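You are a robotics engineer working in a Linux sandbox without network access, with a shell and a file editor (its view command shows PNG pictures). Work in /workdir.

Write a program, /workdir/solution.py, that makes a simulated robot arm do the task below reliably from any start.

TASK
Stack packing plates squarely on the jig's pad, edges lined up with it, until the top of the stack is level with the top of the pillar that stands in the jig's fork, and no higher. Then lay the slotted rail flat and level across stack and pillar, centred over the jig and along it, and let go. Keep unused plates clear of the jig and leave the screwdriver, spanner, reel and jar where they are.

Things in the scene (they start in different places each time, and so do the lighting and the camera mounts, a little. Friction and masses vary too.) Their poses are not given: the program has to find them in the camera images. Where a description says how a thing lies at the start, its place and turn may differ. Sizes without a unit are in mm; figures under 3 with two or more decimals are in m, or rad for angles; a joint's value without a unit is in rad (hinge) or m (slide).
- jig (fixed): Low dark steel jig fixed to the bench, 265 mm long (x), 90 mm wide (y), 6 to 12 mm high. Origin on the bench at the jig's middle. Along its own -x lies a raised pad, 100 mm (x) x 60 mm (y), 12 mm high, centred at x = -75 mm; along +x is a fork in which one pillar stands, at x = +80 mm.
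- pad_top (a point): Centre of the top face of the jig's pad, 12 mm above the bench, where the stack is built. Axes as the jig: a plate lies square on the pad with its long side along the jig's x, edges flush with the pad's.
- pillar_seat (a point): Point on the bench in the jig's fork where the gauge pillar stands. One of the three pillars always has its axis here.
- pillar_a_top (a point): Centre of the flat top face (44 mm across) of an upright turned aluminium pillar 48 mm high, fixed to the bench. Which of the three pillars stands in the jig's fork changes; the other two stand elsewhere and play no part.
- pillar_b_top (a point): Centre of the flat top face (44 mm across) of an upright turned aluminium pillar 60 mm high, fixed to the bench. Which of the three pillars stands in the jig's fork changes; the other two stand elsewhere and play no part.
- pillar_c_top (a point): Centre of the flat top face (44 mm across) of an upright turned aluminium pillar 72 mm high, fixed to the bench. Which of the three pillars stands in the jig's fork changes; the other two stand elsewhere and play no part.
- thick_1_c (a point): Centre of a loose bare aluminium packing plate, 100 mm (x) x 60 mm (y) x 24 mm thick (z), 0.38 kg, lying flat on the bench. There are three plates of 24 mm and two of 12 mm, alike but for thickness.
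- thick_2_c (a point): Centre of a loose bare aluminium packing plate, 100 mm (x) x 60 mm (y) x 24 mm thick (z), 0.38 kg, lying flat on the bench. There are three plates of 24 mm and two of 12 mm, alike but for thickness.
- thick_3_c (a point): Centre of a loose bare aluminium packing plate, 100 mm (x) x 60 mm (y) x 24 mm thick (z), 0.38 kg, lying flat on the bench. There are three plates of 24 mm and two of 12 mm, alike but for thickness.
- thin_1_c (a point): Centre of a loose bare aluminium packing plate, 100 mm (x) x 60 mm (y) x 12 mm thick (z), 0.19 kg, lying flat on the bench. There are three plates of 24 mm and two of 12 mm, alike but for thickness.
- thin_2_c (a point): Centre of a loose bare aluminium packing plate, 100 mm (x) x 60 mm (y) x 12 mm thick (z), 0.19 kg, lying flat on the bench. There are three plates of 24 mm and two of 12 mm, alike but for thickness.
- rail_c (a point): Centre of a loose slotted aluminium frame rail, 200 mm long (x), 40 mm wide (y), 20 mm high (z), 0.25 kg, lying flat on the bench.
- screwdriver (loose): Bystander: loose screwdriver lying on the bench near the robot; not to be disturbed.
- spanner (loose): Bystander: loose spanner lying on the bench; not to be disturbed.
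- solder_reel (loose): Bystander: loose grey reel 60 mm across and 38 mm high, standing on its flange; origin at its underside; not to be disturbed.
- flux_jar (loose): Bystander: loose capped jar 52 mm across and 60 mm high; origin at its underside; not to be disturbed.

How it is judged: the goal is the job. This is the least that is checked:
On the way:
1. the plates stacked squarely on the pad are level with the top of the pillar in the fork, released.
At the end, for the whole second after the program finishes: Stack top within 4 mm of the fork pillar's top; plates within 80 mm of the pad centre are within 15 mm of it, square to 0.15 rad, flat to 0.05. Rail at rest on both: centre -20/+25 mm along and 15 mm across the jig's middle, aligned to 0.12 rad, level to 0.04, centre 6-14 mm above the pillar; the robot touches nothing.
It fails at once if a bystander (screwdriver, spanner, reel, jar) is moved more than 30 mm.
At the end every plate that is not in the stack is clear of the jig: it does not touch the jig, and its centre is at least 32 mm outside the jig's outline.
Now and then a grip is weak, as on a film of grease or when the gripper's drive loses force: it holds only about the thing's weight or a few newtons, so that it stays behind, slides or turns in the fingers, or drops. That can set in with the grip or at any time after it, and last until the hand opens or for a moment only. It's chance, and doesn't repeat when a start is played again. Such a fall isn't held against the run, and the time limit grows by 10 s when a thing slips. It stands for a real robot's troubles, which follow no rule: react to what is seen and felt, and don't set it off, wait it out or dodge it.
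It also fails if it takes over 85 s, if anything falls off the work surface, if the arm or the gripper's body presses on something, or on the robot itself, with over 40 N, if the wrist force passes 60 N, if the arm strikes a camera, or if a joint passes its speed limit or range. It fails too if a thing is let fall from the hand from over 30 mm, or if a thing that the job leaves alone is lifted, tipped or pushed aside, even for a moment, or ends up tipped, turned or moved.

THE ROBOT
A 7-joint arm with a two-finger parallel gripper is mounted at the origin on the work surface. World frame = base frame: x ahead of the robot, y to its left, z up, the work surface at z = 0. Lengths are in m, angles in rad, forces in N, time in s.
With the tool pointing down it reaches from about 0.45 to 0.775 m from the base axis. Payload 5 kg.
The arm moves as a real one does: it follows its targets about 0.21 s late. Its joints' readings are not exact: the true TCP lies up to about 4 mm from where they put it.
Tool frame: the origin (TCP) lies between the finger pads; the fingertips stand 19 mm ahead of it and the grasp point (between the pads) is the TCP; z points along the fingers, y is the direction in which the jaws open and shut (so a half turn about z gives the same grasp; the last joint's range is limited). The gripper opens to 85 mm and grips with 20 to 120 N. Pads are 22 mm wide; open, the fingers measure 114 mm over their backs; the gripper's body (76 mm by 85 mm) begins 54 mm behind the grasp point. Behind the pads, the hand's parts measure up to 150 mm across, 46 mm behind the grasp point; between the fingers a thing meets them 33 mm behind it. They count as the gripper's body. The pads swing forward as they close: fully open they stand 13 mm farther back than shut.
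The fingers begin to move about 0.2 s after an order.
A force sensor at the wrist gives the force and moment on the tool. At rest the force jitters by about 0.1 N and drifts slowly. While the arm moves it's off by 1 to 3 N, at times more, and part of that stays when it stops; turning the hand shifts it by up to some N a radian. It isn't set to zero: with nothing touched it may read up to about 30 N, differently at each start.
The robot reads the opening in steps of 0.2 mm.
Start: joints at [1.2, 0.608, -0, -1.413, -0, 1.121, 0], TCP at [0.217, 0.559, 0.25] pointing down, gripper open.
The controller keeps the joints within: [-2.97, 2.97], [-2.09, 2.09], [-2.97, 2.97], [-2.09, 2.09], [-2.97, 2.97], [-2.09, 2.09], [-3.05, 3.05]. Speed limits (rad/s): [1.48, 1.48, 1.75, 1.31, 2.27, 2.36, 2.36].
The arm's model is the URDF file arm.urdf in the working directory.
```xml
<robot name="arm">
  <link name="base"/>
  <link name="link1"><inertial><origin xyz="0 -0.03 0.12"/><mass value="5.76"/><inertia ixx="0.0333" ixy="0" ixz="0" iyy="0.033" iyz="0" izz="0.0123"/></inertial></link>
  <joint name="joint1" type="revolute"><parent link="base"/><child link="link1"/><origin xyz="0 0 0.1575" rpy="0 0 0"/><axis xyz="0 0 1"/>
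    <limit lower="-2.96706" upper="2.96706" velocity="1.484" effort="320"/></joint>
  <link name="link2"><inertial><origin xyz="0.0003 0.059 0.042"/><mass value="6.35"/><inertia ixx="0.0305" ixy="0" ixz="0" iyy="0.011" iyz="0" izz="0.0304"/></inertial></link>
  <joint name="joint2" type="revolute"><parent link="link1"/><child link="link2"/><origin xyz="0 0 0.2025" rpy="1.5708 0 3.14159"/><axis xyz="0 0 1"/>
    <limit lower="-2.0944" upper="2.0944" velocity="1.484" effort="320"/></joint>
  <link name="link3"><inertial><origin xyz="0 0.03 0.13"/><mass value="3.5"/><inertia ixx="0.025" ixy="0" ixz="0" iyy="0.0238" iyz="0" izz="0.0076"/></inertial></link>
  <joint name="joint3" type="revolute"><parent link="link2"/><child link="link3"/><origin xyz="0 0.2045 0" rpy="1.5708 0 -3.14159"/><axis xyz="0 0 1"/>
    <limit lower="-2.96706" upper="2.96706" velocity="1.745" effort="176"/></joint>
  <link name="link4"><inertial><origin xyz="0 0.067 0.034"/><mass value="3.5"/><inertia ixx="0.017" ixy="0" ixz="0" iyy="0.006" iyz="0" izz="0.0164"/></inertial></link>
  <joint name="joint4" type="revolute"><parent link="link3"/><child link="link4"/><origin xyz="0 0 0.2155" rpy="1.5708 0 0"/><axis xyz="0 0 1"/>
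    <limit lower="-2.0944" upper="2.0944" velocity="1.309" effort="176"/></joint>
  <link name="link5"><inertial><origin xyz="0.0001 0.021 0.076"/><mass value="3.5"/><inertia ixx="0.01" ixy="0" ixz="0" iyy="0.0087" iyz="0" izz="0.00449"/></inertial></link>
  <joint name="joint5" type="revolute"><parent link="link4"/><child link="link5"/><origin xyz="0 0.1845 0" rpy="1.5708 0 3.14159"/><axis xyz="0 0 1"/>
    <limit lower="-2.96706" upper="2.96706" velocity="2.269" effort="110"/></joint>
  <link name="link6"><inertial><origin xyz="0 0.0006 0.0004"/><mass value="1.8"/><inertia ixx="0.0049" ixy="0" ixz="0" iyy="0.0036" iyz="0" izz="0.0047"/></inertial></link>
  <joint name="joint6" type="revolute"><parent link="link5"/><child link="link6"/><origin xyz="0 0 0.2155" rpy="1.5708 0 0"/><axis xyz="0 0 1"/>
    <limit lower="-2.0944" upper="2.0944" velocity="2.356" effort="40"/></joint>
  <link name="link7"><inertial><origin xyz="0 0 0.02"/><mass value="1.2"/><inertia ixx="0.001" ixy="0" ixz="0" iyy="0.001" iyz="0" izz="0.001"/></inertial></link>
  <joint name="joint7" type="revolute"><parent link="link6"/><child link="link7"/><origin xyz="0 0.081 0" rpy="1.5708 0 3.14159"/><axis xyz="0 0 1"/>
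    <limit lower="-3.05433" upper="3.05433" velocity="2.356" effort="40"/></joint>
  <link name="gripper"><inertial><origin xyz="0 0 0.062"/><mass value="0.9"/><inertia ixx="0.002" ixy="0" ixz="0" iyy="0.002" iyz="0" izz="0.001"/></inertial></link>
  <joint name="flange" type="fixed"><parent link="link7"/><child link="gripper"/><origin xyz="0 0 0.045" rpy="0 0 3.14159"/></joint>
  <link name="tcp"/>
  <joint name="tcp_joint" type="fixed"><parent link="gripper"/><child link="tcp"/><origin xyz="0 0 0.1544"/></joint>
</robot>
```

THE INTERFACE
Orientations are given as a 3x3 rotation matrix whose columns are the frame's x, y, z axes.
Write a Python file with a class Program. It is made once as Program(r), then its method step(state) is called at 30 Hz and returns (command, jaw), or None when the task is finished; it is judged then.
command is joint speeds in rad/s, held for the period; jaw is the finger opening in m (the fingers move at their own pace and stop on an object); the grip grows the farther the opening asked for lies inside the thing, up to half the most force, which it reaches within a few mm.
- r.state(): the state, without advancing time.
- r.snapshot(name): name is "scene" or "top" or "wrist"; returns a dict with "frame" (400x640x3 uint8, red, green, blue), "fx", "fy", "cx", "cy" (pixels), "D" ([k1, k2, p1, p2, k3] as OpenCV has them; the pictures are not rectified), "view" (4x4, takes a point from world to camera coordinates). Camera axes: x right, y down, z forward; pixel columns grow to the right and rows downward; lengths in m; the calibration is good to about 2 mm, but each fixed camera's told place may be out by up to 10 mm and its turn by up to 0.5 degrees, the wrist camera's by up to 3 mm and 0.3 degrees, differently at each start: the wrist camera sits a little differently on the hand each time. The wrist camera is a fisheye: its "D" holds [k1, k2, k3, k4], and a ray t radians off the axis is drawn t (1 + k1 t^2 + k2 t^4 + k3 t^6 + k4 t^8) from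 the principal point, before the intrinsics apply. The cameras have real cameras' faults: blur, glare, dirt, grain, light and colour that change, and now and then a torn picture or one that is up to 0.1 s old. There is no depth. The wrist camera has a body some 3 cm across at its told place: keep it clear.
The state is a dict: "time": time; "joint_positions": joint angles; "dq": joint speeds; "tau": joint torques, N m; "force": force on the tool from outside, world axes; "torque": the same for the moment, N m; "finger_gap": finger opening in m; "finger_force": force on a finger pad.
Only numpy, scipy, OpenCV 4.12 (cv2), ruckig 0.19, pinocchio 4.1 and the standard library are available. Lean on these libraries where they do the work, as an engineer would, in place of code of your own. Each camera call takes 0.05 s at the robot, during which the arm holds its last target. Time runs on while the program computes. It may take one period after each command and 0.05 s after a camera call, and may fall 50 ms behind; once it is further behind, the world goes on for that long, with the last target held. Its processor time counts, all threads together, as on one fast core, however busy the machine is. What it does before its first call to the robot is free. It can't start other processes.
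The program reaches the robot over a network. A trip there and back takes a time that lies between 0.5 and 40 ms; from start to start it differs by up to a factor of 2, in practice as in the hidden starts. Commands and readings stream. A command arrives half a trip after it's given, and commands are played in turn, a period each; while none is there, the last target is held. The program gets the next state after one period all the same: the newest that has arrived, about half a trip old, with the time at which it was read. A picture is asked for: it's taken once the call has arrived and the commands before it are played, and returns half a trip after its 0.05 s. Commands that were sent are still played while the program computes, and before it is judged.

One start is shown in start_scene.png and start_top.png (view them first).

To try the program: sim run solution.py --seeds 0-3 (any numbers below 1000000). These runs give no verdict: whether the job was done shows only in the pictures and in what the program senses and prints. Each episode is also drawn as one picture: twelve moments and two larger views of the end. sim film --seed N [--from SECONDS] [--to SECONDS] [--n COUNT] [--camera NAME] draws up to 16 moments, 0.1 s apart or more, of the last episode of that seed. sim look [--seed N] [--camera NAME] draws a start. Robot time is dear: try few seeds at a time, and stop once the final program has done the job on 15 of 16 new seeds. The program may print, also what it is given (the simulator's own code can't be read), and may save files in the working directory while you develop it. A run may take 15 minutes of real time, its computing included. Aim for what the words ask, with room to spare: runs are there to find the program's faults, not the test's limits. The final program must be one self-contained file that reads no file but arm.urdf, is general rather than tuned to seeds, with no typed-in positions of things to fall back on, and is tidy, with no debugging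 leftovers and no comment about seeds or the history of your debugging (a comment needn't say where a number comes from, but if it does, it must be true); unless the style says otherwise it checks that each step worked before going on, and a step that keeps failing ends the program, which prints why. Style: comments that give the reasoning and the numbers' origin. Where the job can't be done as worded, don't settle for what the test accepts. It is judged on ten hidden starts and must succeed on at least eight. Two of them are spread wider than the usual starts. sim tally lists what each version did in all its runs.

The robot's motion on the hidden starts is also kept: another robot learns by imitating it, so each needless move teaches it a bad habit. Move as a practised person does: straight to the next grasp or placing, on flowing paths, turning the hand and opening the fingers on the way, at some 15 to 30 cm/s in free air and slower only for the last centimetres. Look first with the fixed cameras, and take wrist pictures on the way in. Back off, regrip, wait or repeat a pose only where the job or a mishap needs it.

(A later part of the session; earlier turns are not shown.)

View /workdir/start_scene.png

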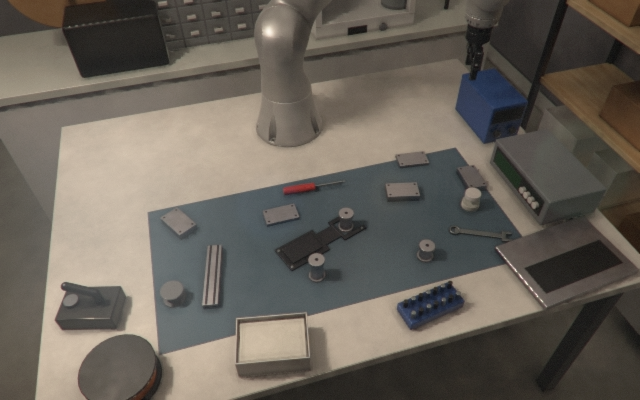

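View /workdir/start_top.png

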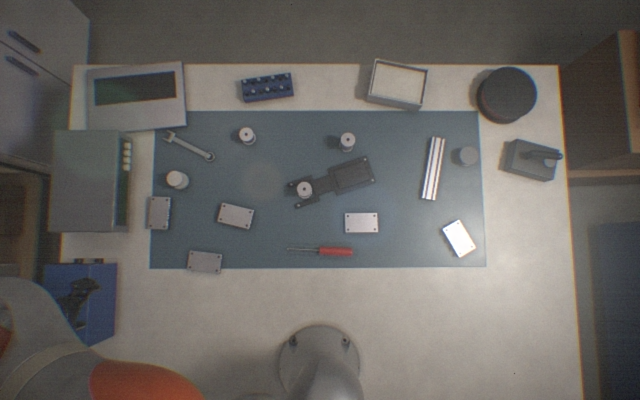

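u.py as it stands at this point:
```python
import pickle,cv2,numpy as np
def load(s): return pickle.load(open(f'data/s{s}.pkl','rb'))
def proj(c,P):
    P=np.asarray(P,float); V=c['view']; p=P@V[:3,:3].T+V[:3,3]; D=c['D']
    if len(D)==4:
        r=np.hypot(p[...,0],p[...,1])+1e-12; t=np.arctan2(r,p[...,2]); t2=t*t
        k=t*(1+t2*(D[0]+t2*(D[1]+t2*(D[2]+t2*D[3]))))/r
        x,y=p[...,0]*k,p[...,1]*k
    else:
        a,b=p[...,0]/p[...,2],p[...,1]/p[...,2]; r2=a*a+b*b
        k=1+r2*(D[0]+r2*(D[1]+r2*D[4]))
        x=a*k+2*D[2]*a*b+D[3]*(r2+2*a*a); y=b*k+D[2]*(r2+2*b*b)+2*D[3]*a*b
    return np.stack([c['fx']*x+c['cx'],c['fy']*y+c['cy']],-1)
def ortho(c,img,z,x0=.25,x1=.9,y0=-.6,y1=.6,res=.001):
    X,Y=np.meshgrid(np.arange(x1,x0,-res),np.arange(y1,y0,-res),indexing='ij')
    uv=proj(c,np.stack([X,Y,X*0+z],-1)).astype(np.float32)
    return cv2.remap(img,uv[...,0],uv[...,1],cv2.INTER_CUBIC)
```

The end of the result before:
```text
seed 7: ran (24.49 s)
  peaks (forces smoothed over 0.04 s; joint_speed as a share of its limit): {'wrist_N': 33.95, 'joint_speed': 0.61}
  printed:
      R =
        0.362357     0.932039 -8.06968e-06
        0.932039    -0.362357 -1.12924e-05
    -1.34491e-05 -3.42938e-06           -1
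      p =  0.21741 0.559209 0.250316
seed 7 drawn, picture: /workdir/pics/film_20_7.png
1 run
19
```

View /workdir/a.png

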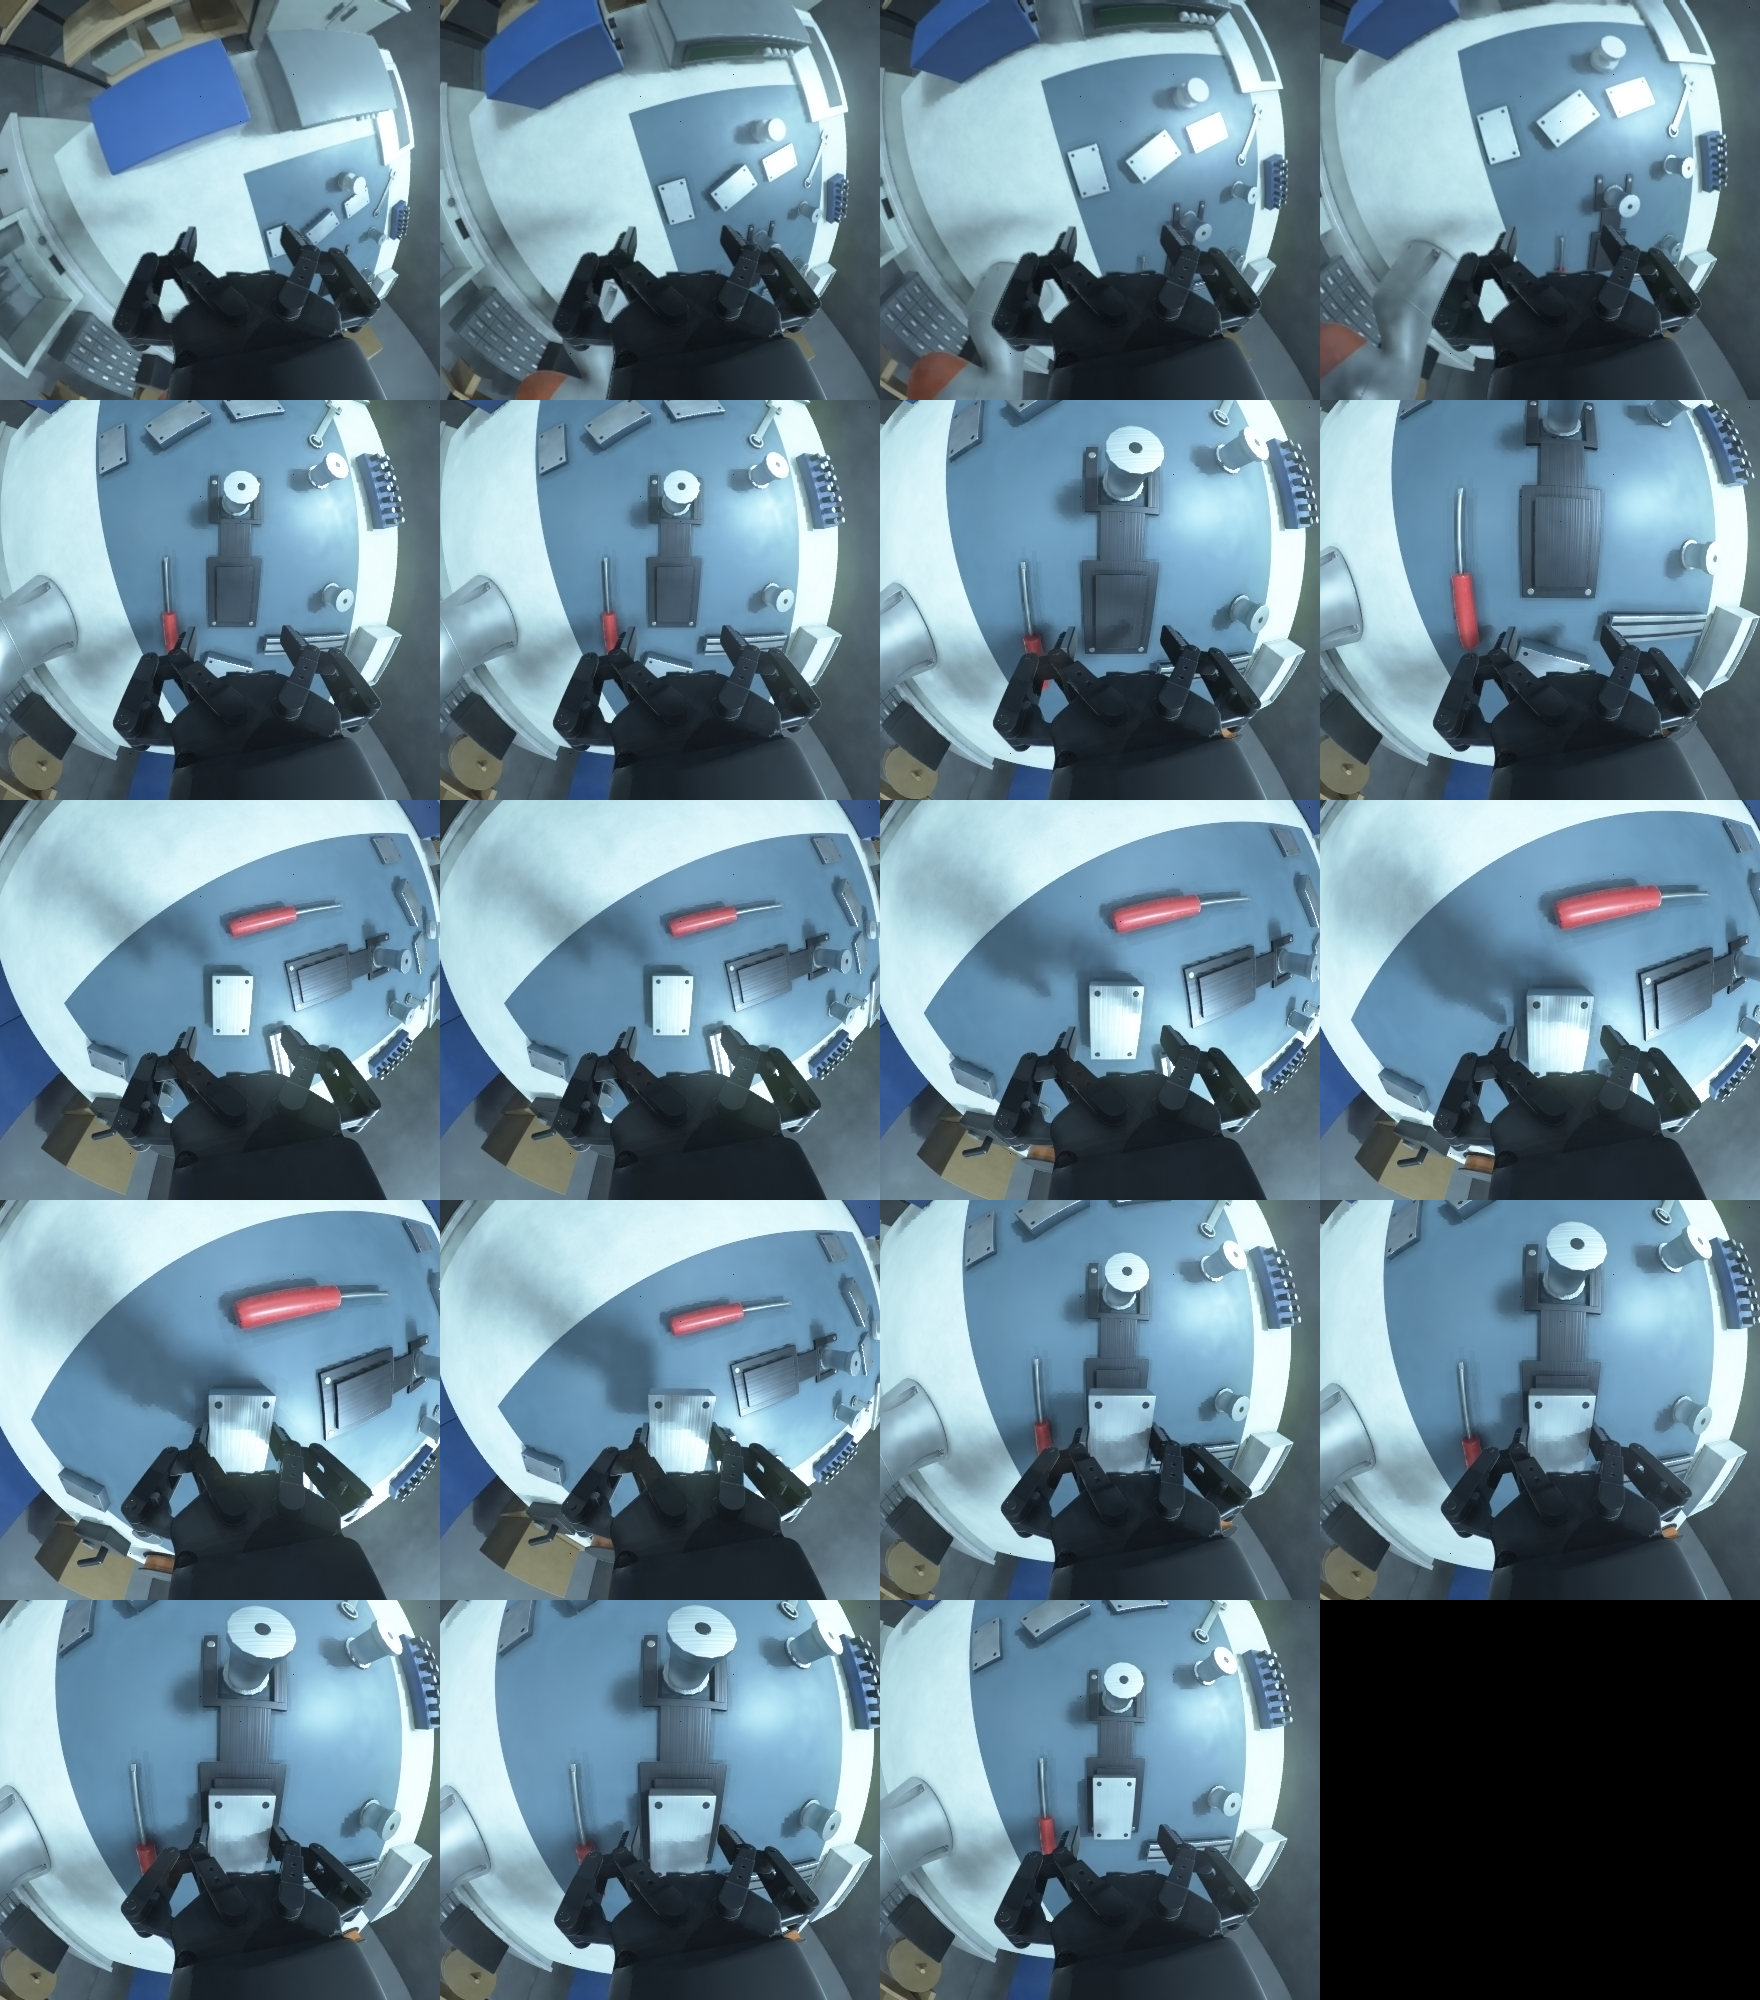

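```bash
cd /workdir; cat > a1.py <<'E'
from u import *
import pinocchio as pin
np.set_printoptions(precision=4,suppress=True,linewidth=200)
m=pin.buildModelFromUrdf('arm.urdf');d=m.createData();f=m.getFrameId('tcp')
def fk(q): pin.framesForwardKinematics(m,d,q); return d.oMf[f].homogeneous.copy()
log,pics=pickle.load(open('data/t1.pkl','rb'))
if __name__=='__main__':
  for k,c,a,st in pics:
    if c=='wrist': print(k,'%.3f %.3f'%(log[k-1][0]['time'],st['time']),(np.linalg.inv(fk(st['joint_positions']))@np.linalg.inv(a['view']))[:3,3],list(a.keys()) if k<25 else '')
  print(np.linalg.inv(fk(st['joint_positions']))@np.linalg.inv(a['view']))
  def show(r):
    for k in r:
      st,q,p,j=log[k];T=fk(st['joint_positions'])
      print(k,'%.3f'%st['time'],p[:3],T[:3,3],st['force'].round(1),st['torque'].round(2),j,'%.4f %.1f'%(st['finger_gap'],st['finger_force']),'%.3f'%st['dq'][0])
  show(range(0,30));print();show(range(36,56))
  i=[k for k in range(len(log)) if log[k][3]==.04];show(range(i[0]-2,i[0]+80,2));print();show(range(i[-1]-30,i[-1]+24))
E
python3 a1.py
```

```bash
cd /workdir; python3 - <<'E'
from a1 import *
W=[p[2] for p in pics if p[1]=='wrist']
def o2(c,cx,cy,yaw,z,hx,hy,res):
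    X,Y=np.meshgrid(np.arange(-hx,hx,res),np.arange(-hy,hy,res));p=(X+1j*Y)*np.exp(1j*yaw)+cx+1j*cy
    uv=proj(c,np.stack([p.real,p.imag,X*0+z],-1)).astype(np.float32)
    o=cv2.remap(c['frame'][...,::-1],uv[...,0],uv[...,1],cv2.INTER_CUBIC)
    for x in np.arange(-.16,.161,.01): 
        u=int(round((x+hx)/res));cv2.line(o,(u,0),(u,14 if round(x*100)%5==0 else 6),(0,0,255));v=int(round((x+hy)/res));cv2.line(o,(0,v),(14 if round(x*100)%5==0 else 6,v),(0,0,255))
    return o
cv2.imwrite('a.png',np.vstack([o2(W[i],.526,.05,1.395,.006,.16,.06,.0002) for i in (4,6,7)]))
E
```

View /workdir/a.png

```text
19 0.600 0.692 [ 0.0892 -0.0279 -0.1247] ['frame', 'fx', 'fy', 'cx', 'cy', 'D', 'view']
39 1.325 1.417 [ 0.0905 -0.0277 -0.1247] 
49 1.717 1.817 [ 0.092  -0.0285 -0.125 ] 
59 2.117 2.217 [ 0.0921 -0.0281 -0.1249] 
102 3.617 3.717 [ 0.0801 -0.0189 -0.1226] 
109 3.917 4.008 [ 0.0801 -0.0189 -0.1242] 
144 5.142 5.242 [ 0.0801 -0.0189 -0.1226] 
186 6.608 6.708 [ 0.0802 -0.0189 -0.1226] 
248 8.742 8.842 [ 0.0801 -0.0188 -0.1226] 
254 9.008 9.100 [ 0.0802 -0.0189 -0.1236] 
284 10.067 10.158 [ 0.0801 -0.0189 -0.1226] 
325 11.492 11.592 [ 0.0801 -0.0189 -0.1226] 
361 12.758 12.858 [ 0.0801 -0.0189 -0.1226] 
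399 14.092 14.192 [ 0.0801 -0.0189 -0.1226] 
461 16.225 16.317 [ 0.0801 -0.0189 -0.1226] 
495 17.542 17.642 [ 0.0801 -0.0189 -0.1226] 
593 20.875 20.967 [ 0.0801 -0.0189 -0.1226] 
617 21.733 21.825 [ 0.0801 -0.0189 -0.1226] 
656 23.092 23.192 [ 0.0801 -0.0189 -0.1226] 
[[-0.0004 -0.9494 -0.314   0.0801]
 [ 1.     -0.0006  0.0005 -0.0189]
 [-0.0006 -0.314   0.9494 -0.1226]
 [ 0.      0.      0.      1.    ]]
0 0.000 [0.2174 0.5592 0.2503] [0.2174 0.5592 0.2503] [ 2.4 -8.   0.9] [-0.18 -0.05  0.01] 0.085 0.0854 0.0 0.000
1 0.033 [0.2177 0.5589 0.25  ] [0.2174 0.5592 0.2503] [ 2.4 -8.   0.8] [-0.16 -0.04  0.01] 0.085 0.0854 0.0 -0.001
2 0.067 [0.2184 0.5582 0.2493] [0.2174 0.5592 0.2503] [ 2.4 -8.   1. ] [-0.18 -0.04  0.01] 0.085 0.0854 0.0 -0.000
3 0.100 [0.2198 0.5568 0.2482] [0.2174 0.5592 0.2503] [ 2.5 -8.   0.8] [-0.18 -0.05 -0.  ] 0.085 0.0854 0.0 0.002
4 0.133 [0.222  0.5546 0.2468] [0.2175 0.5592 0.2503] [ 2.4 -8.   0.8] [-0.16 -0.05  0.  ] 0.085 0.0854 0.0 -0.003
5 0.167 [0.2249 0.5515 0.2454] [0.2175 0.5591 0.2502] [ 2.1 -7.7  1.1] [-0.15 -0.05  0.01] 0.085 0.0854 0.0 -0.007
6 0.200 [0.2284 0.5475 0.244 ] [0.2177 0.5589 0.25  ] [ 1.9 -7.7  1.2] [-0.14 -0.02 -0.  ] 0.085 0.0854 0.0 -0.021
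7 0.233 [0.2322 0.5426 0.2426] [0.2182 0.5584 0.2496] [ 1.6 -7.4  1.4] [-0.13 -0.02  0.01] 0.085 0.0851 0.0 -0.038
8 0.267 [0.2361 0.5368 0.2412] [0.219  0.5575 0.249 ] [ 1.1 -6.9  1.2] [-0.12  0.    0.  ] 0.085 0.0850 0.0 -0.070
9 0.300 [0.2399 0.5302 0.2398] [0.2203 0.5562 0.2482] [ 1.6 -7.3  1.5] [-0.11  0.    0.01] 0.085 0.0850 0.0 -0.099
10 0.333 [0.2438 0.5228 0.2384] [0.222  0.5544 0.2473] [ 1.4 -6.9  0.8] [-0.1   0.    0.02] 0.085 0.0850 0.0 -0.135
11 0.367 [0.2477 0.5148 0.237 ] [0.2243 0.5518 0.2462] [ 1.5 -6.5  0.7] [-0.09 -0.    0.  ] 0.085 0.0850 0.0 -0.168
12 0.400 [0.2515 0.5066 0.2356] [0.2269 0.5485 0.2451] [ 1.8 -6.5  0.9] [-0.1  -0.02  0.01] 0.085 0.0850 0.0 -0.203
13 0.433 [0.2554 0.4983 0.2341] [0.2298 0.5445 0.2439] [ 1.8 -7.3  0.4] [-0.09 -0.03 -0.  ] 0.085 0.0850 0.0 -0.231
14 0.467 [0.2592 0.4899 0.2327] [0.2331 0.5398 0.2426] [ 1.3 -6.4  0.9] [-0.09 -0.03  0.01] 0.085 0.0850 0.0 -0.258
15 0.500 [0.2631 0.4816 0.2313] [0.2365 0.5343 0.2413] [ 1.6 -6.6  1.3] [-0.11 -0.03  0.01] 0.085 0.0850 0.0 -0.285
16 0.533 [0.267  0.4733 0.2299] [0.2401 0.5282 0.24  ] [ 2.1 -7.2  1. ] [-0.11 -0.03  0.01] 0.085 0.0850 0.0 -0.306
17 0.567 [0.2708 0.4649 0.2285] [0.2438 0.5216 0.2387] [ 2.4 -7.4  1. ] [-0.13 -0.05  0.  ] 0.085 0.0850 0.0 -0.325
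18 0.600 [0.2747 0.4566 0.2271] [0.2475 0.5146 0.2373] [ 1.5 -7.5  0.1] [-0.13 -0.04  0.  ] 0.085 0.0850 0.0 -0.342
19 0.633 [0.2786 0.4483 0.2257] [0.2514 0.5072 0.236 ] [ 1.8 -7.4 -0.2] [-0.15 -0.05 -0.  ] 0.085 0.0850 0.0 -0.358
20 0.725 [0.2824 0.4399 0.2243] [0.2618 0.4862 0.2322] [ 2.1 -9.5  0.4] [-0.27 -0.09  0.02] 0.085 0.0850 0.0 -0.351
21 0.758 [0.2863 0.4316 0.2229] [0.265  0.4794 0.2311] [ 3.4 -9.1  0.6] [-0.26 -0.1   0.01] 0.085 0.0850 0.0 -0.304
22 0.792 [0.2902 0.4233 0.2215] [0.2678 0.4734 0.23  ] [ 1.9 -8.8 -0.5] [-0.17 -0.06  0.01] 0.085 0.0850 0.0 -0.289
23 0.825 [0.294  0.4149 0.2201] [0.2705 0.4675 0.229 ] [ 2.2 -7.1  1.4] [-0.13 -0.04  0.02] 0.085 0.0850 0.0 -0.305
24 0.858 [0.2979 0.4066 0.2186] [0.2734 0.4612 0.2279] [ 1.6 -7.2  1. ] [-0.13 -0.03  0.01] 0.085 0.0850 0.0 -0.332
25 0.892 [0.3018 0.3983 0.2172] [0.2765 0.4546 0.2268] [ 1.8 -7.4  0.4] [-0.13 -0.03  0.02] 0.085 0.0850 0.0 -0.351
26 0.925 [0.3056 0.3899 0.2158] [0.2798 0.4475 0.2256] [ 1.9 -7.6  1. ] [-0.13 -0.03  0.01] 0.085 0.0850 0.0 -0.381
27 0.958 [0.3095 0.3816 0.2144] [0.2833 0.4402 0.2243] [ 2.4 -7.9  1.4] [-0.14 -0.04  0.01] 0.085 0.0850 0.0 -0.402
28 0.992 [0.3134 0.3733 0.213 ] [0.2869 0.4326 0.223 ] [ 2.  -7.7  1.5] [-0.14 -0.04  0.  ] 0.085 0.0850 0.0 -0.419
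29 1.025 [0.3172 0.3649 0.2116] [0.2905 0.4249 0.2217] [ 1.5 -8.7  0.8] [-0.17 -0.05  0.01] 0.085 0.0850 0.0 -0.437

36 1.258 [0.3443 0.3066 0.2017] [0.3172 0.368  0.2121] [ 2.6 -7.5  1.6] [-0.16 -0.04  0.03] 0.085 0.0850 0.0 -0.512
37 1.292 [0.3481 0.2983 0.2003] [0.3211 0.3597 0.2107] [ 2.3 -7.9  1. ] [-0.17 -0.04  0.02] 0.085 0.0850 0.0 -0.521
38 1.325 [0.352  0.2899 0.1989] [0.3249 0.3514 0.2093] [ 1.6 -7.9  1.5] [-0.16 -0.05  0.02] 0.085 0.0850 0.0 -0.531
39 1.358 [0.3559 0.2816 0.1975] [0.3288 0.3431 0.2079] [ 1.  -8.4  0.5] [-0.17 -0.04  0.02] 0.085 0.0850 0.0 -0.540
40 1.450 [0.3597 0.2733 0.1961] [0.3392 0.3205 0.204 ] [  4.8 -10.    0.7] [-0.27 -0.1   0.02] 0.085 0.0850 0.0 -0.503
41 1.483 [0.3636 0.2649 0.1947] [0.3424 0.3134 0.2029] [ 3.5 -9.1  0.9] [-0.26 -0.1   0.02] 0.085 0.0850 0.0 -0.431
42 1.517 [0.3675 0.2566 0.1933] [0.3451 0.3072 0.2018] [ 2.9 -7.9  1.8] [-0.18 -0.04  0.01] 0.085 0.0850 0.0 -0.410
43 1.550 [0.3713 0.2483 0.1919] [0.3479 0.3011 0.2008] [ 2.1 -8.4  1.8] [-0.14 -0.03  0.01] 0.085 0.0850 0.0 -0.428
44 1.583 [0.3752 0.2399 0.1905] [0.3508 0.2948 0.1997] [ 2.  -8.4  1.7] [-0.13 -0.02  0.02] 0.085 0.0850 0.0 -0.455
45 1.617 [0.379  0.2316 0.1891] [0.3539 0.2881 0.1986] [ 1.2 -7.2  1.3] [-0.13 -0.02  0.03] 0.085 0.0850 0.0 -0.484
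46 1.650 [0.3829 0.2233 0.1877] [0.3572 0.281  0.1974] [ 0.4 -7.   1.3] [-0.15 -0.03  0.02] 0.085 0.0850 0.0 -0.512
47 1.683 [0.3868 0.2149 0.1862] [0.3606 0.2736 0.1961] [ 1.9 -8.1  1. ] [-0.15 -0.03  0.02] 0.085 0.0850 0.0 -0.534
48 1.717 [0.3906 0.2066 0.1848] [0.3642 0.2661 0.1948] [ 2.  -8.   1.7] [-0.15 -0.04  0.02] 0.085 0.0850 0.0 -0.554
49 1.750 [0.3945 0.1983 0.1834] [0.3678 0.2583 0.1935] [ 2.7 -8.7  2. ] [-0.17 -0.03  0.03] 0.085 0.0850 0.0 -0.565
50 1.850 [0.3984 0.1899 0.182 ] [0.3788 0.2348 0.1895] [  2.4 -11.    0.6] [-0.28 -0.09  0.02] 0.085 0.0850 0.0 -0.517
51 1.883 [0.4022 0.1816 0.1806] [0.3817 0.2282 0.1884] [ 3.2 -9.4 -0.2] [-0.26 -0.09  0.01] 0.085 0.0850 0.0 -0.436
52 1.917 [0.4061 0.1733 0.1792] [0.3843 0.2224 0.1875] [ 2.7 -7.7 -0.6] [-0.17 -0.04  0.02] 0.085 0.0850 0.0 -0.420
53 1.950 [0.41   0.1649 0.1778] [0.3868 0.2167 0.1865] [ 2.9 -6.4 -0.3] [-0.13 -0.03  0.01] 0.085 0.0850 0.0 -0.437
54 1.983 [0.4138 0.1566 0.1764] [0.3896 0.2106 0.1855] [ 3.1 -7.1  0.3] [-0.12 -0.02  0.02] 0.085 0.0850 0.0 -0.467
55 2.017 [0.4177 0.1483 0.175 ] [0.3927 0.2042 0.1844] [ 3.3 -7.1  1.2] [-0.13 -0.02  0.02] 0.085 0.0850 0.0 -0.501
323 11.458 [ 0.466 -0.181  0.026] [ 0.466  -0.181   0.0261] [ 2.6 -8.2  0.8] [-0.19 -0.04  0.12] 0.085 0.0850 0.0 0.003
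325 11.525 [ 0.466 -0.181  0.026] [ 0.466  -0.181   0.0261] [ 2.5 -8.2  0.7] [-0.2  -0.04  0.11] 0.04 0.0850 0.0 -0.001
327 11.658 [ 0.466 -0.181  0.026] [ 0.466 -0.181  0.026] [ 2.5 -8.3  0.9] [-0.19 -0.04  0.12] 0.04 0.0850 0.0 0.002
329 11.725 [ 0.466 -0.181  0.026] [ 0.466 -0.181  0.026] [ 2.5 -8.4  0.7] [-0.18 -0.05  0.12] 0.04 0.0850 0.0 -0.001
331 11.792 [ 0.466 -0.181  0.026] [ 0.466 -0.181  0.026] [ 2.7 -8.4  0.8] [-0.19 -0.04  0.11] 0.04 0.0850 0.0 0.000
333 11.858 [ 0.466 -0.181  0.026] [ 0.466 -0.181  0.026] [ 2.5 -8.2  0.9] [-0.18 -0.04  0.11] 0.04 0.0784 0.0 -0.002
335 11.925 [ 0.466 -0.181  0.026] [ 0.466 -0.181  0.026] [ 2.7 -8.2  0.9] [-0.2  -0.05  0.12] 0.04 0.0694 0.0 0.001
337 11.992 [ 0.466 -0.181  0.026] [ 0.466  -0.1811  0.026 ] [ 5.2  1.5 12.6] [ 2.95 -1.35  0.07] 0.04 0.0599 8.9 0.001
339 12.058 [ 0.466 -0.181  0.026] [ 0.4662 -0.1811  0.0264] [-0.2 -7.4 19.4] [-0.21  0.61  0.11] 0.04 0.0585 60.7 0.000
341 12.125 [ 0.466 -0.181  0.026] [ 0.4662 -0.1811  0.0264] [-0.2 -7.8 20.5] [-0.25  0.58  0.11] 0.04 0.0585 60.7 0.001
343 12.192 [ 0.466 -0.181  0.026] [ 0.4662 -0.1811  0.0264] [-0.1 -7.7 20.5] [-0.24  0.58  0.11] 0.04 0.0585 60.7 0.003
345 12.258 [ 0.466 -0.181  0.026] [ 0.4662 -0.1811  0.0264] [-0.2 -7.6 20.3] [-0.24  0.58  0.11] 0.04 0.0585 60.7 0.000
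347 12.325 [ 0.466 -0.181  0.026] [ 0.4662 -0.1811  0.0264] [-0.2 -7.6 20.2] [-0.25  0.59  0.11] 0.04 0.0585 60.7 0.004
349 12.392 [ 0.466 -0.181  0.026] [ 0.4662 -0.1811  0.0264] [-0.2 -7.5 20.5] [-0.25  0.58  0.11] 0.04 0.0585 60.7 0.001
351 12.458 [ 0.466 -0.181  0.026] [ 0.4662 -0.1811  0.0264] [-0.2 -7.6 20.3] [-0.25  0.59  0.1 ] 0.04 0.0585 60.7 -0.003
353 12.525 [ 0.466 -0.181  0.026] [ 0.4662 -0.1811  0.0264] [-0.2 -7.7 20.3] [-0.25  0.59  0.1 ] 0.04 0.0585 60.7 -0.001
355 12.592 [ 0.466 -0.181  0.026] [ 0.4662 -0.1811  0.0264] [-0.3 -7.4 20.2] [-0.25  0.59  0.12] 0.04 0.0585 60.7 -0.000
357 12.658 [ 0.466 -0.181  0.026] [ 0.4662 -0.1811  0.0264] [-0.3 -7.7 20.4] [-0.24  0.58  0.11] 0.04 0.0585 60.7 0.001
359 12.725 [ 0.466 -0.181  0.026] [ 0.4662 -0.1811  0.0264] [-0.1 -7.5 20.5] [-0.24  0.57  0.11] 0.04 0.0585 60.7 0.000
361 12.792 [ 0.466 -0.181  0.026] [ 0.4662 -0.1811  0.0264] [-0.1 -7.6 20.2] [-0.25  0.58  0.12] 0.04 0.0585 60.7 0.001
363 12.925 [ 0.466 -0.181  0.027] [ 0.4662 -0.1811  0.0264] [-0.1 -7.6 20.2] [-0.26  0.59  0.11] 0.04 0.0585 60.7 -0.000
365 12.992 [ 0.466  -0.181   0.0306] [ 0.4662 -0.1811  0.0264] [ 0.3 -7.8 17.4] [-0.29  0.48  0.11] 0.04 0.0585 60.5 -0.002
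367 13.058 [ 0.466  -0.181   0.0377] [ 0.4662 -0.1811  0.0266] [ 3.3 -8.7 -1.9] [-0.27 -0.14  0.12] 0.04 0.0584 64.6 -0.001
369 13.125 [ 0.466  -0.181   0.0482] [ 0.4659 -0.181   0.0277] [ 2. -8. -4.] [-0.16  0.01  0.1 ] 0.04 0.0584 64.9 0.002
371 13.192 [ 0.466  -0.181   0.0608] [ 0.4658 -0.1809  0.0308] [ 2.3 -8.2 -5. ] [-0.17 -0.01  0.11] 0.04 0.0584 64.9 -0.001
373 13.258 [ 0.466  -0.181   0.0737] [ 0.4658 -0.1809  0.0366] [ 2.5 -7.7 -5. ] [-0.16 -0.    0.11] 0.04 0.0584 64.9 -0.001
375 13.325 [ 0.466  -0.181   0.0851] [ 0.4659 -0.181   0.0449] [ 2.7 -8.7 -5.3] [-0.16  0.    0.11] 0.04 0.0584 64.9 0.003
377 13.392 [ 0.466  -0.181   0.0934] [ 0.466  -0.181   0.0551] [ 1.3 -8.7 -3.8] [-0.16 -0.    0.11] 0.04 0.0584 64.9 0.000
379 13.458 [ 0.466  -0.181   0.0982] [ 0.4662 -0.1811  0.0661] [ 2.9 -7.8 -3.4] [-0.17 -0.01  0.11] 0.04 0.0584 64.9 -0.000
381 13.525 [ 0.466  -0.181   0.0998] [ 0.4662 -0.1811  0.0764] [ 1.9 -8.3 -2.9] [-0.17 -0.01  0.11] 0.04 0.0584 64.9 0.001
383 13.592 [ 0.466 -0.181  0.1  ] [ 0.4663 -0.1811  0.085 ] [ 2.3 -8.2 -2.9] [-0.18 -0.01  0.11] 0.04 0.0584 64.9 0.002
385 13.658 [ 0.466 -0.181  0.1  ] [ 0.4662 -0.1811  0.0911] [ 1.8 -8.5 -2.4] [-0.15 -0.01  0.09] 0.04 0.0584 64.9 0.001
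387 13.725 [ 0.466 -0.181  0.1  ] [ 0.4661 -0.1811  0.095 ] [ 1.8 -8.2 -2.9] [-0.17 -0.    0.11] 0.04 0.0584 64.9 0.001
389 13.792 [ 0.466 -0.181  0.1  ] [ 0.4661 -0.181   0.0972] [ 2.3 -8.  -2.4] [-0.16 -0.    0.11] 0.04 0.0584 64.9 0.002
391 13.858 [ 0.466 -0.181  0.1  ] [ 0.466  -0.181   0.0985] [ 2.1 -7.9 -3.1] [-0.16  0.    0.11] 0.04 0.0584 64.9 -0.003
393 13.925 [ 0.466 -0.181  0.1  ] [ 0.4659 -0.181   0.0991] [ 2.1 -8.1 -3.4] [-0.17 -0.01  0.12] 0.04 0.0584 64.9 -0.002
395 13.992 [ 0.466 -0.181  0.1  ] [ 0.4659 -0.181   0.0995] [ 2.2 -7.8 -3.4] [-0.15 -0.01  0.11] 0.04 0.0584 64.9 -0.001
397 14.058 [ 0.466 -0.181  0.1  ] [ 0.4659 -0.181   0.0997] [ 2.3 -7.9 -3.4] [-0.16 -0.01  0.11] 0.04 0.0584 64.9 0.002
399 14.125 [ 0.466 -0.181  0.1  ] [ 0.4659 -0.181   0.0998] [ 2.2 -7.8 -3.3] [-0.16 -0.01  0.11] 0.04 0.0584 64.9 0.000
401 14.258 [ 0.4669 -0.18    0.1   ] [ 0.4659 -0.181   0.0999] [ 2.  -8.  -3.4] [-0.17 -0.    0.11] 0.04 0.0584 64.9 0.002
403 14.325 [ 0.4688 -0.1764  0.1   ] [ 0.4659 -0.1809  0.0999] [ 1.9 -8.2 -3.3] [-0.17  0.    0.11] 0.04 0.0584 64.9 0.000

562 19.875 [ 0.5073 -0.0239  0.0398] [ 0.5071 -0.0239  0.0407] [ 2.5 -7.7 -3.2] [-0.14 -0.05  0.02] 0.04 0.0584 64.9 0.002
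563 19.908 [ 0.5073 -0.0239  0.0397] [ 0.5071 -0.0239  0.0406] [ 2.3 -7.9 -3.1] [-0.14 -0.05  0.04] 0.04 0.0584 64.9 -0.002
564 19.942 [ 0.5073 -0.0239  0.0395] [ 0.5071 -0.0239  0.0404] [ 2.1 -7.9 -3.2] [-0.14 -0.04  0.03] 0.04 0.0584 64.9 -0.002
565 19.975 [ 0.5073 -0.0239  0.0394] [ 0.5071 -0.0239  0.0403] [ 2.3 -8.  -3.1] [-0.13 -0.05  0.04] 0.04 0.0584 64.9 0.000
566 20.008 [ 0.5073 -0.0239  0.0393] [ 0.5071 -0.0239  0.0402] [ 2.1 -8.  -3. ] [-0.14 -0.04  0.03] 0.04 0.0584 64.9 0.002
567 20.042 [ 0.5073 -0.0239  0.0391] [ 0.5071 -0.0239  0.04  ] [ 2.3 -8.  -3.1] [-0.14 -0.04  0.03] 0.04 0.0584 64.9 -0.002
568 20.075 [ 0.5073 -0.0239  0.039 ] [ 0.5071 -0.0239  0.0399] [ 2.5 -7.9 -2.8] [-0.15 -0.04  0.03] 0.04 0.0584 64.9 0.001
569 20.108 [ 0.5073 -0.0239  0.0389] [ 0.5071 -0.0239  0.0398] [ 2.4 -7.8 -3. ] [-0.14 -0.06  0.02] 0.04 0.0584 64.9 -0.002
570 20.142 [ 0.5073 -0.0239  0.0387] [ 0.5071 -0.0239  0.0396] [ 2.2 -7.6 -2.8] [-0.13 -0.06  0.03] 0.04 0.0584 64.9 -0.003
571 20.175 [ 0.5073 -0.0239  0.0386] [ 0.5071 -0.0239  0.0395] [ 2.6 -7.9 -2.8] [-0.14 -0.05  0.03] 0.04 0.0584 64.9 0.000
572 20.208 [ 0.5073 -0.0239  0.0385] [ 0.5071 -0.0239  0.0394] [ 2.5 -7.7 -2.6] [-0.14 -0.05  0.03] 0.04 0.0584 64.9 0.004
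573 20.242 [ 0.5073 -0.0239  0.0383] [ 0.5071 -0.0239  0.0392] [ 2.5 -7.7 -2.9] [-0.13 -0.05  0.02] 0.04 0.0584 64.9 -0.000
574 20.275 [ 0.5073 -0.0239  0.0382] [ 0.5071 -0.0239  0.0391] [ 2.5 -7.7 -3.1] [-0.14 -0.05  0.03] 0.04 0.0584 64.9 -0.001
575 20.308 [ 0.5073 -0.0239  0.0381] [ 0.5071 -0.0239  0.039 ] [ 2.5 -7.8 -3. ] [-0.14 -0.05  0.04] 0.04 0.0584 64.9 0.001
576 20.342 [ 0.5073 -0.0239  0.0379] [ 0.5071 -0.0239  0.0388] [ 2.3 -7.9 -2.5] [-0.14 -0.03  0.02] 0.04 0.0584 64.9 0.000
577 20.375 [ 0.5073 -0.0239  0.0378] [ 0.5071 -0.0239  0.0387] [ 2.3 -7.6 -1.2] [-0.15  0.01  0.01] 0.04 0.0584 65.1 0.003
578 20.408 [ 0.5073 -0.0239  0.0377] [ 0.5072 -0.0239  0.0386] [ 1.8 -7.3  3. ] [-0.12  0.22  0.01] 0.04 0.0584 65.6 0.002
579 20.442 [ 0.5073 -0.0239  0.0377] [ 0.5072 -0.0239  0.0385] [ 0.2 -7.6 10.6] [-0.12  0.71  0.01] 0.04 0.0584 66.5 -0.002
580 20.475 [ 0.5073 -0.0239  0.0377] [ 0.5072 -0.0239  0.0385] [-0.9 -7.5 16. ] [-0.09  1.05  0.01] 0.04 0.0584 67.1 0.002
581 20.508 [ 0.5073 -0.0239  0.0377] [ 0.5072 -0.0239  0.0385] [-1.9 -7.5 21. ] [-0.06  1.36  0.  ] 0.04 0.0584 67.6 0.002
582 20.542 [ 0.5073 -0.0239  0.0377] [ 0.5072 -0.0239  0.0384] [-2.9 -7.3 24.8] [-0.07  1.57  0.01] 0.04 0.0584 68.0 -0.000
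583 20.575 [ 0.5073 -0.0239  0.0377] [ 0.5072 -0.0239  0.0384] [-3.4 -7.6 27.7] [-0.06  1.75  0.01] 0.04 0.0584 68.3 0.002
584 20.608 [ 0.5073 -0.0239  0.0377] [ 0.5072 -0.0239  0.0384] [-4.  -7.3 29.7] [-0.05  1.88  0.01] 0.04 0.0584 68.5 0.003
585 20.642 [ 0.5073 -0.0239  0.0377] [ 0.5072 -0.0239  0.0384] [-4.6 -7.3 31.4] [-0.04  1.97  0.01] 0.04 0.0584 68.7 0.001
586 20.675 [ 0.5073 -0.0239  0.0377] [ 0.5072 -0.0239  0.0384] [-4.9 -7.4 32.5] [-0.03  2.05  0.01] 0.04 0.0584 68.9 -0.002
587 20.708 [ 0.5073 -0.0239  0.0377] [ 0.5072 -0.0239  0.0384] [-5.4 -7.4 33.4] [-0.04  2.1   0.01] 0.04 0.0584 69.0 -0.003
588 20.742 [ 0.5073 -0.0239  0.0377] [ 0.5072 -0.0239  0.0384] [-5.3 -7.5 34. ] [-0.05  2.02  0.  ] 0.04 0.0584 69.1 -0.000
589 20.775 [ 0.5073 -0.0239  0.0377] [ 0.5073 -0.0239  0.0384] [-4.2 -7.5 33. ] [-0.05  1.94  0.01] 0.04 0.0584 69.0 0.003
590 20.808 [ 0.5073 -0.0239  0.0377] [ 0.5073 -0.0239  0.0384] [-4.2 -7.4 33.4] [-0.04  1.98 -0.  ] 0.04 0.0584 69.1 -0.002
591 20.842 [ 0.5073 -0.0239  0.0377] [ 0.5073 -0.0239  0.0384] [-4.2 -7.4 33.7] [-0.04  1.99  0.01] 0.04 0.0584 69.1 -0.000
592 20.875 [ 0.5073 -0.0239  0.0377] [ 0.5073 -0.0239  0.0384] [-4.4 -7.3 33.9] [-0.04  2.01 -0.  ] 0.04 0.0584 69.1 0.001
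593 20.908 [ 0.5073 -0.0239  0.0377] [ 0.5073 -0.0239  0.0384] [-4.4 -7.3 34. ] [-0.04  2.    0.  ] 0.08 0.0584 69.1 -0.001
594 21.000 [ 0.5073 -0.0239  0.0377] [ 0.5073 -0.0239  0.0384] [-4.4 -7.1 34.2] [-0.05  2.01  0.  ] 0.08 0.0584 69.2 -0.001
595 21.033 [ 0.5073 -0.0239  0.0377] [ 0.5073 -0.0239  0.0384] [-4.3 -7.3 34.3] [-0.04  2.02  0.01] 0.08 0.0584 69.2 -0.001
596 21.067 [ 0.5073 -0.0239  0.0377] [ 0.5073 -0.0239  0.0384] [-4.4 -7.4 34.3] [-0.04  2.02  0.01] 0.08 0.0584 69.2 -0.003
597 21.100 [ 0.5073 -0.0239  0.0377] [ 0.5073 -0.0239  0.0384] [-4.5 -7.5 34.4] [-0.04  2.02 -0.  ] 0.08 0.0584 69.2 -0.001
598 21.133 [ 0.5073 -0.0239  0.0377] [ 0.5073 -0.0239  0.0384] [-4.5 -7.3 34.3] [-0.04  2.03  0.  ] 0.08 0.0584 69.2 -0.002
599 21.167 [ 0.5073 -0.0239  0.0377] [ 0.5073 -0.0239  0.0384] [-4.5 -7.3 34.4] [-0.04  2.01  0.  ] 0.08 0.0584 69.2 0.000
600 21.200 [ 0.5073 -0.0239  0.0377] [ 0.5074 -0.0239  0.0382] [ 0.4 -8.1  0.3] [-0.17  0.09  0.02] 0.08 0.0608 0.0 0.001
601 21.233 [ 0.5073 -0.0239  0.0377] [ 0.5073 -0.0239  0.038 ] [ 2.5 -8.1  0.7] [-0.17 -0.05  0.03] 0.08 0.0654 0.0 0.000
602 21.267 [ 0.5073 -0.0239  0.0377] [ 0.5073 -0.0239  0.0379] [ 2.3 -8.1  0.8] [-0.16 -0.05  0.02] 0.08 0.0702 0.0 0.002
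603 21.300 [ 0.5073 -0.0239  0.0377] [ 0.5073 -0.0239  0.0378] [ 2.4 -8.   1. ] [-0.16 -0.04  0.03] 0.08 0.0746 0.0 0.002
604 21.333 [ 0.5073 -0.0239  0.0377] [ 0.5073 -0.0239  0.0378] [ 2.3 -8.1  1.2] [-0.17 -0.04  0.01] 0.08 0.0789 0.0 -0.001
605 21.367 [ 0.5073 -0.0239  0.0377] [ 0.5073 -0.0239  0.0378] [ 2.5 -8.   1.1] [-0.17 -0.04  0.04] 0.08 0.0799 0.0 0.000
606 21.400 [ 0.5073 -0.0239  0.0377] [ 0.5073 -0.0239  0.0378] [ 2.3 -8.   1. ] [-0.17 -0.05  0.03] 0.08 0.0800 0.0 -0.001
607 21.433 [ 0.5073 -0.0239  0.0377] [ 0.5073 -0.0239  0.0378] [ 2.4 -8.1  1. ] [-0.17 -0.04  0.03] 0.08 0.0800 0.0 0.003
608 21.467 [ 0.5073 -0.0239  0.0377] [ 0.5073 -0.0239  0.0378] [ 2.4 -7.9  0.9] [-0.17 -0.04  0.03] 0.08 0.0800 0.0 -0.001
609 21.500 [ 0.5073 -0.0239  0.0377] [ 0.5073 -0.0239  0.0378] [ 2.3 -8.   1.1] [-0.17 -0.04  0.03] 0.08 0.0800 0.0 0.001
610 21.533 [ 0.5073 -0.0239  0.0377] [ 0.5073 -0.0239  0.0378] [ 2.3 -8.1  1.1] [-0.18 -0.04  0.03] 0.08 0.0800 0.0 0.002
611 21.567 [ 0.5073 -0.0239  0.0377] [ 0.5073 -0.0239  0.0378] [ 2.5 -8.1  1.1] [-0.17 -0.05  0.03] 0.08 0.0800 0.0 -0.002
612 21.600 [ 0.5073 -0.0239  0.0377] [ 0.5073 -0.0239  0.0378] [ 2.3 -8.1  1.1] [-0.17 -0.04  0.04] 0.08 0.0800 0.0 0.001
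613 21.633 [ 0.5073 -0.0239  0.0377] [ 0.5073 -0.0239  0.0378] [ 2.4 -7.9  1. ] [-0.16 -0.04  0.02] 0.08 0.0800 0.0 0.004
614 21.667 [ 0.5073 -0.0239  0.0377] [ 0.5073 -0.0239  0.0378] [ 2.4 -8.1  1.1] [-0.17 -0.05  0.03] 0.08 0.0800 0.0 0.001
615 21.700 [ 0.5073 -0.0239  0.0377] [ 0.5073 -0.0239  0.0378] [ 2.4 -8.1  1.1] [-0.17 -0.05  0.02] 0.08 0.0800 0.0 0.001
```

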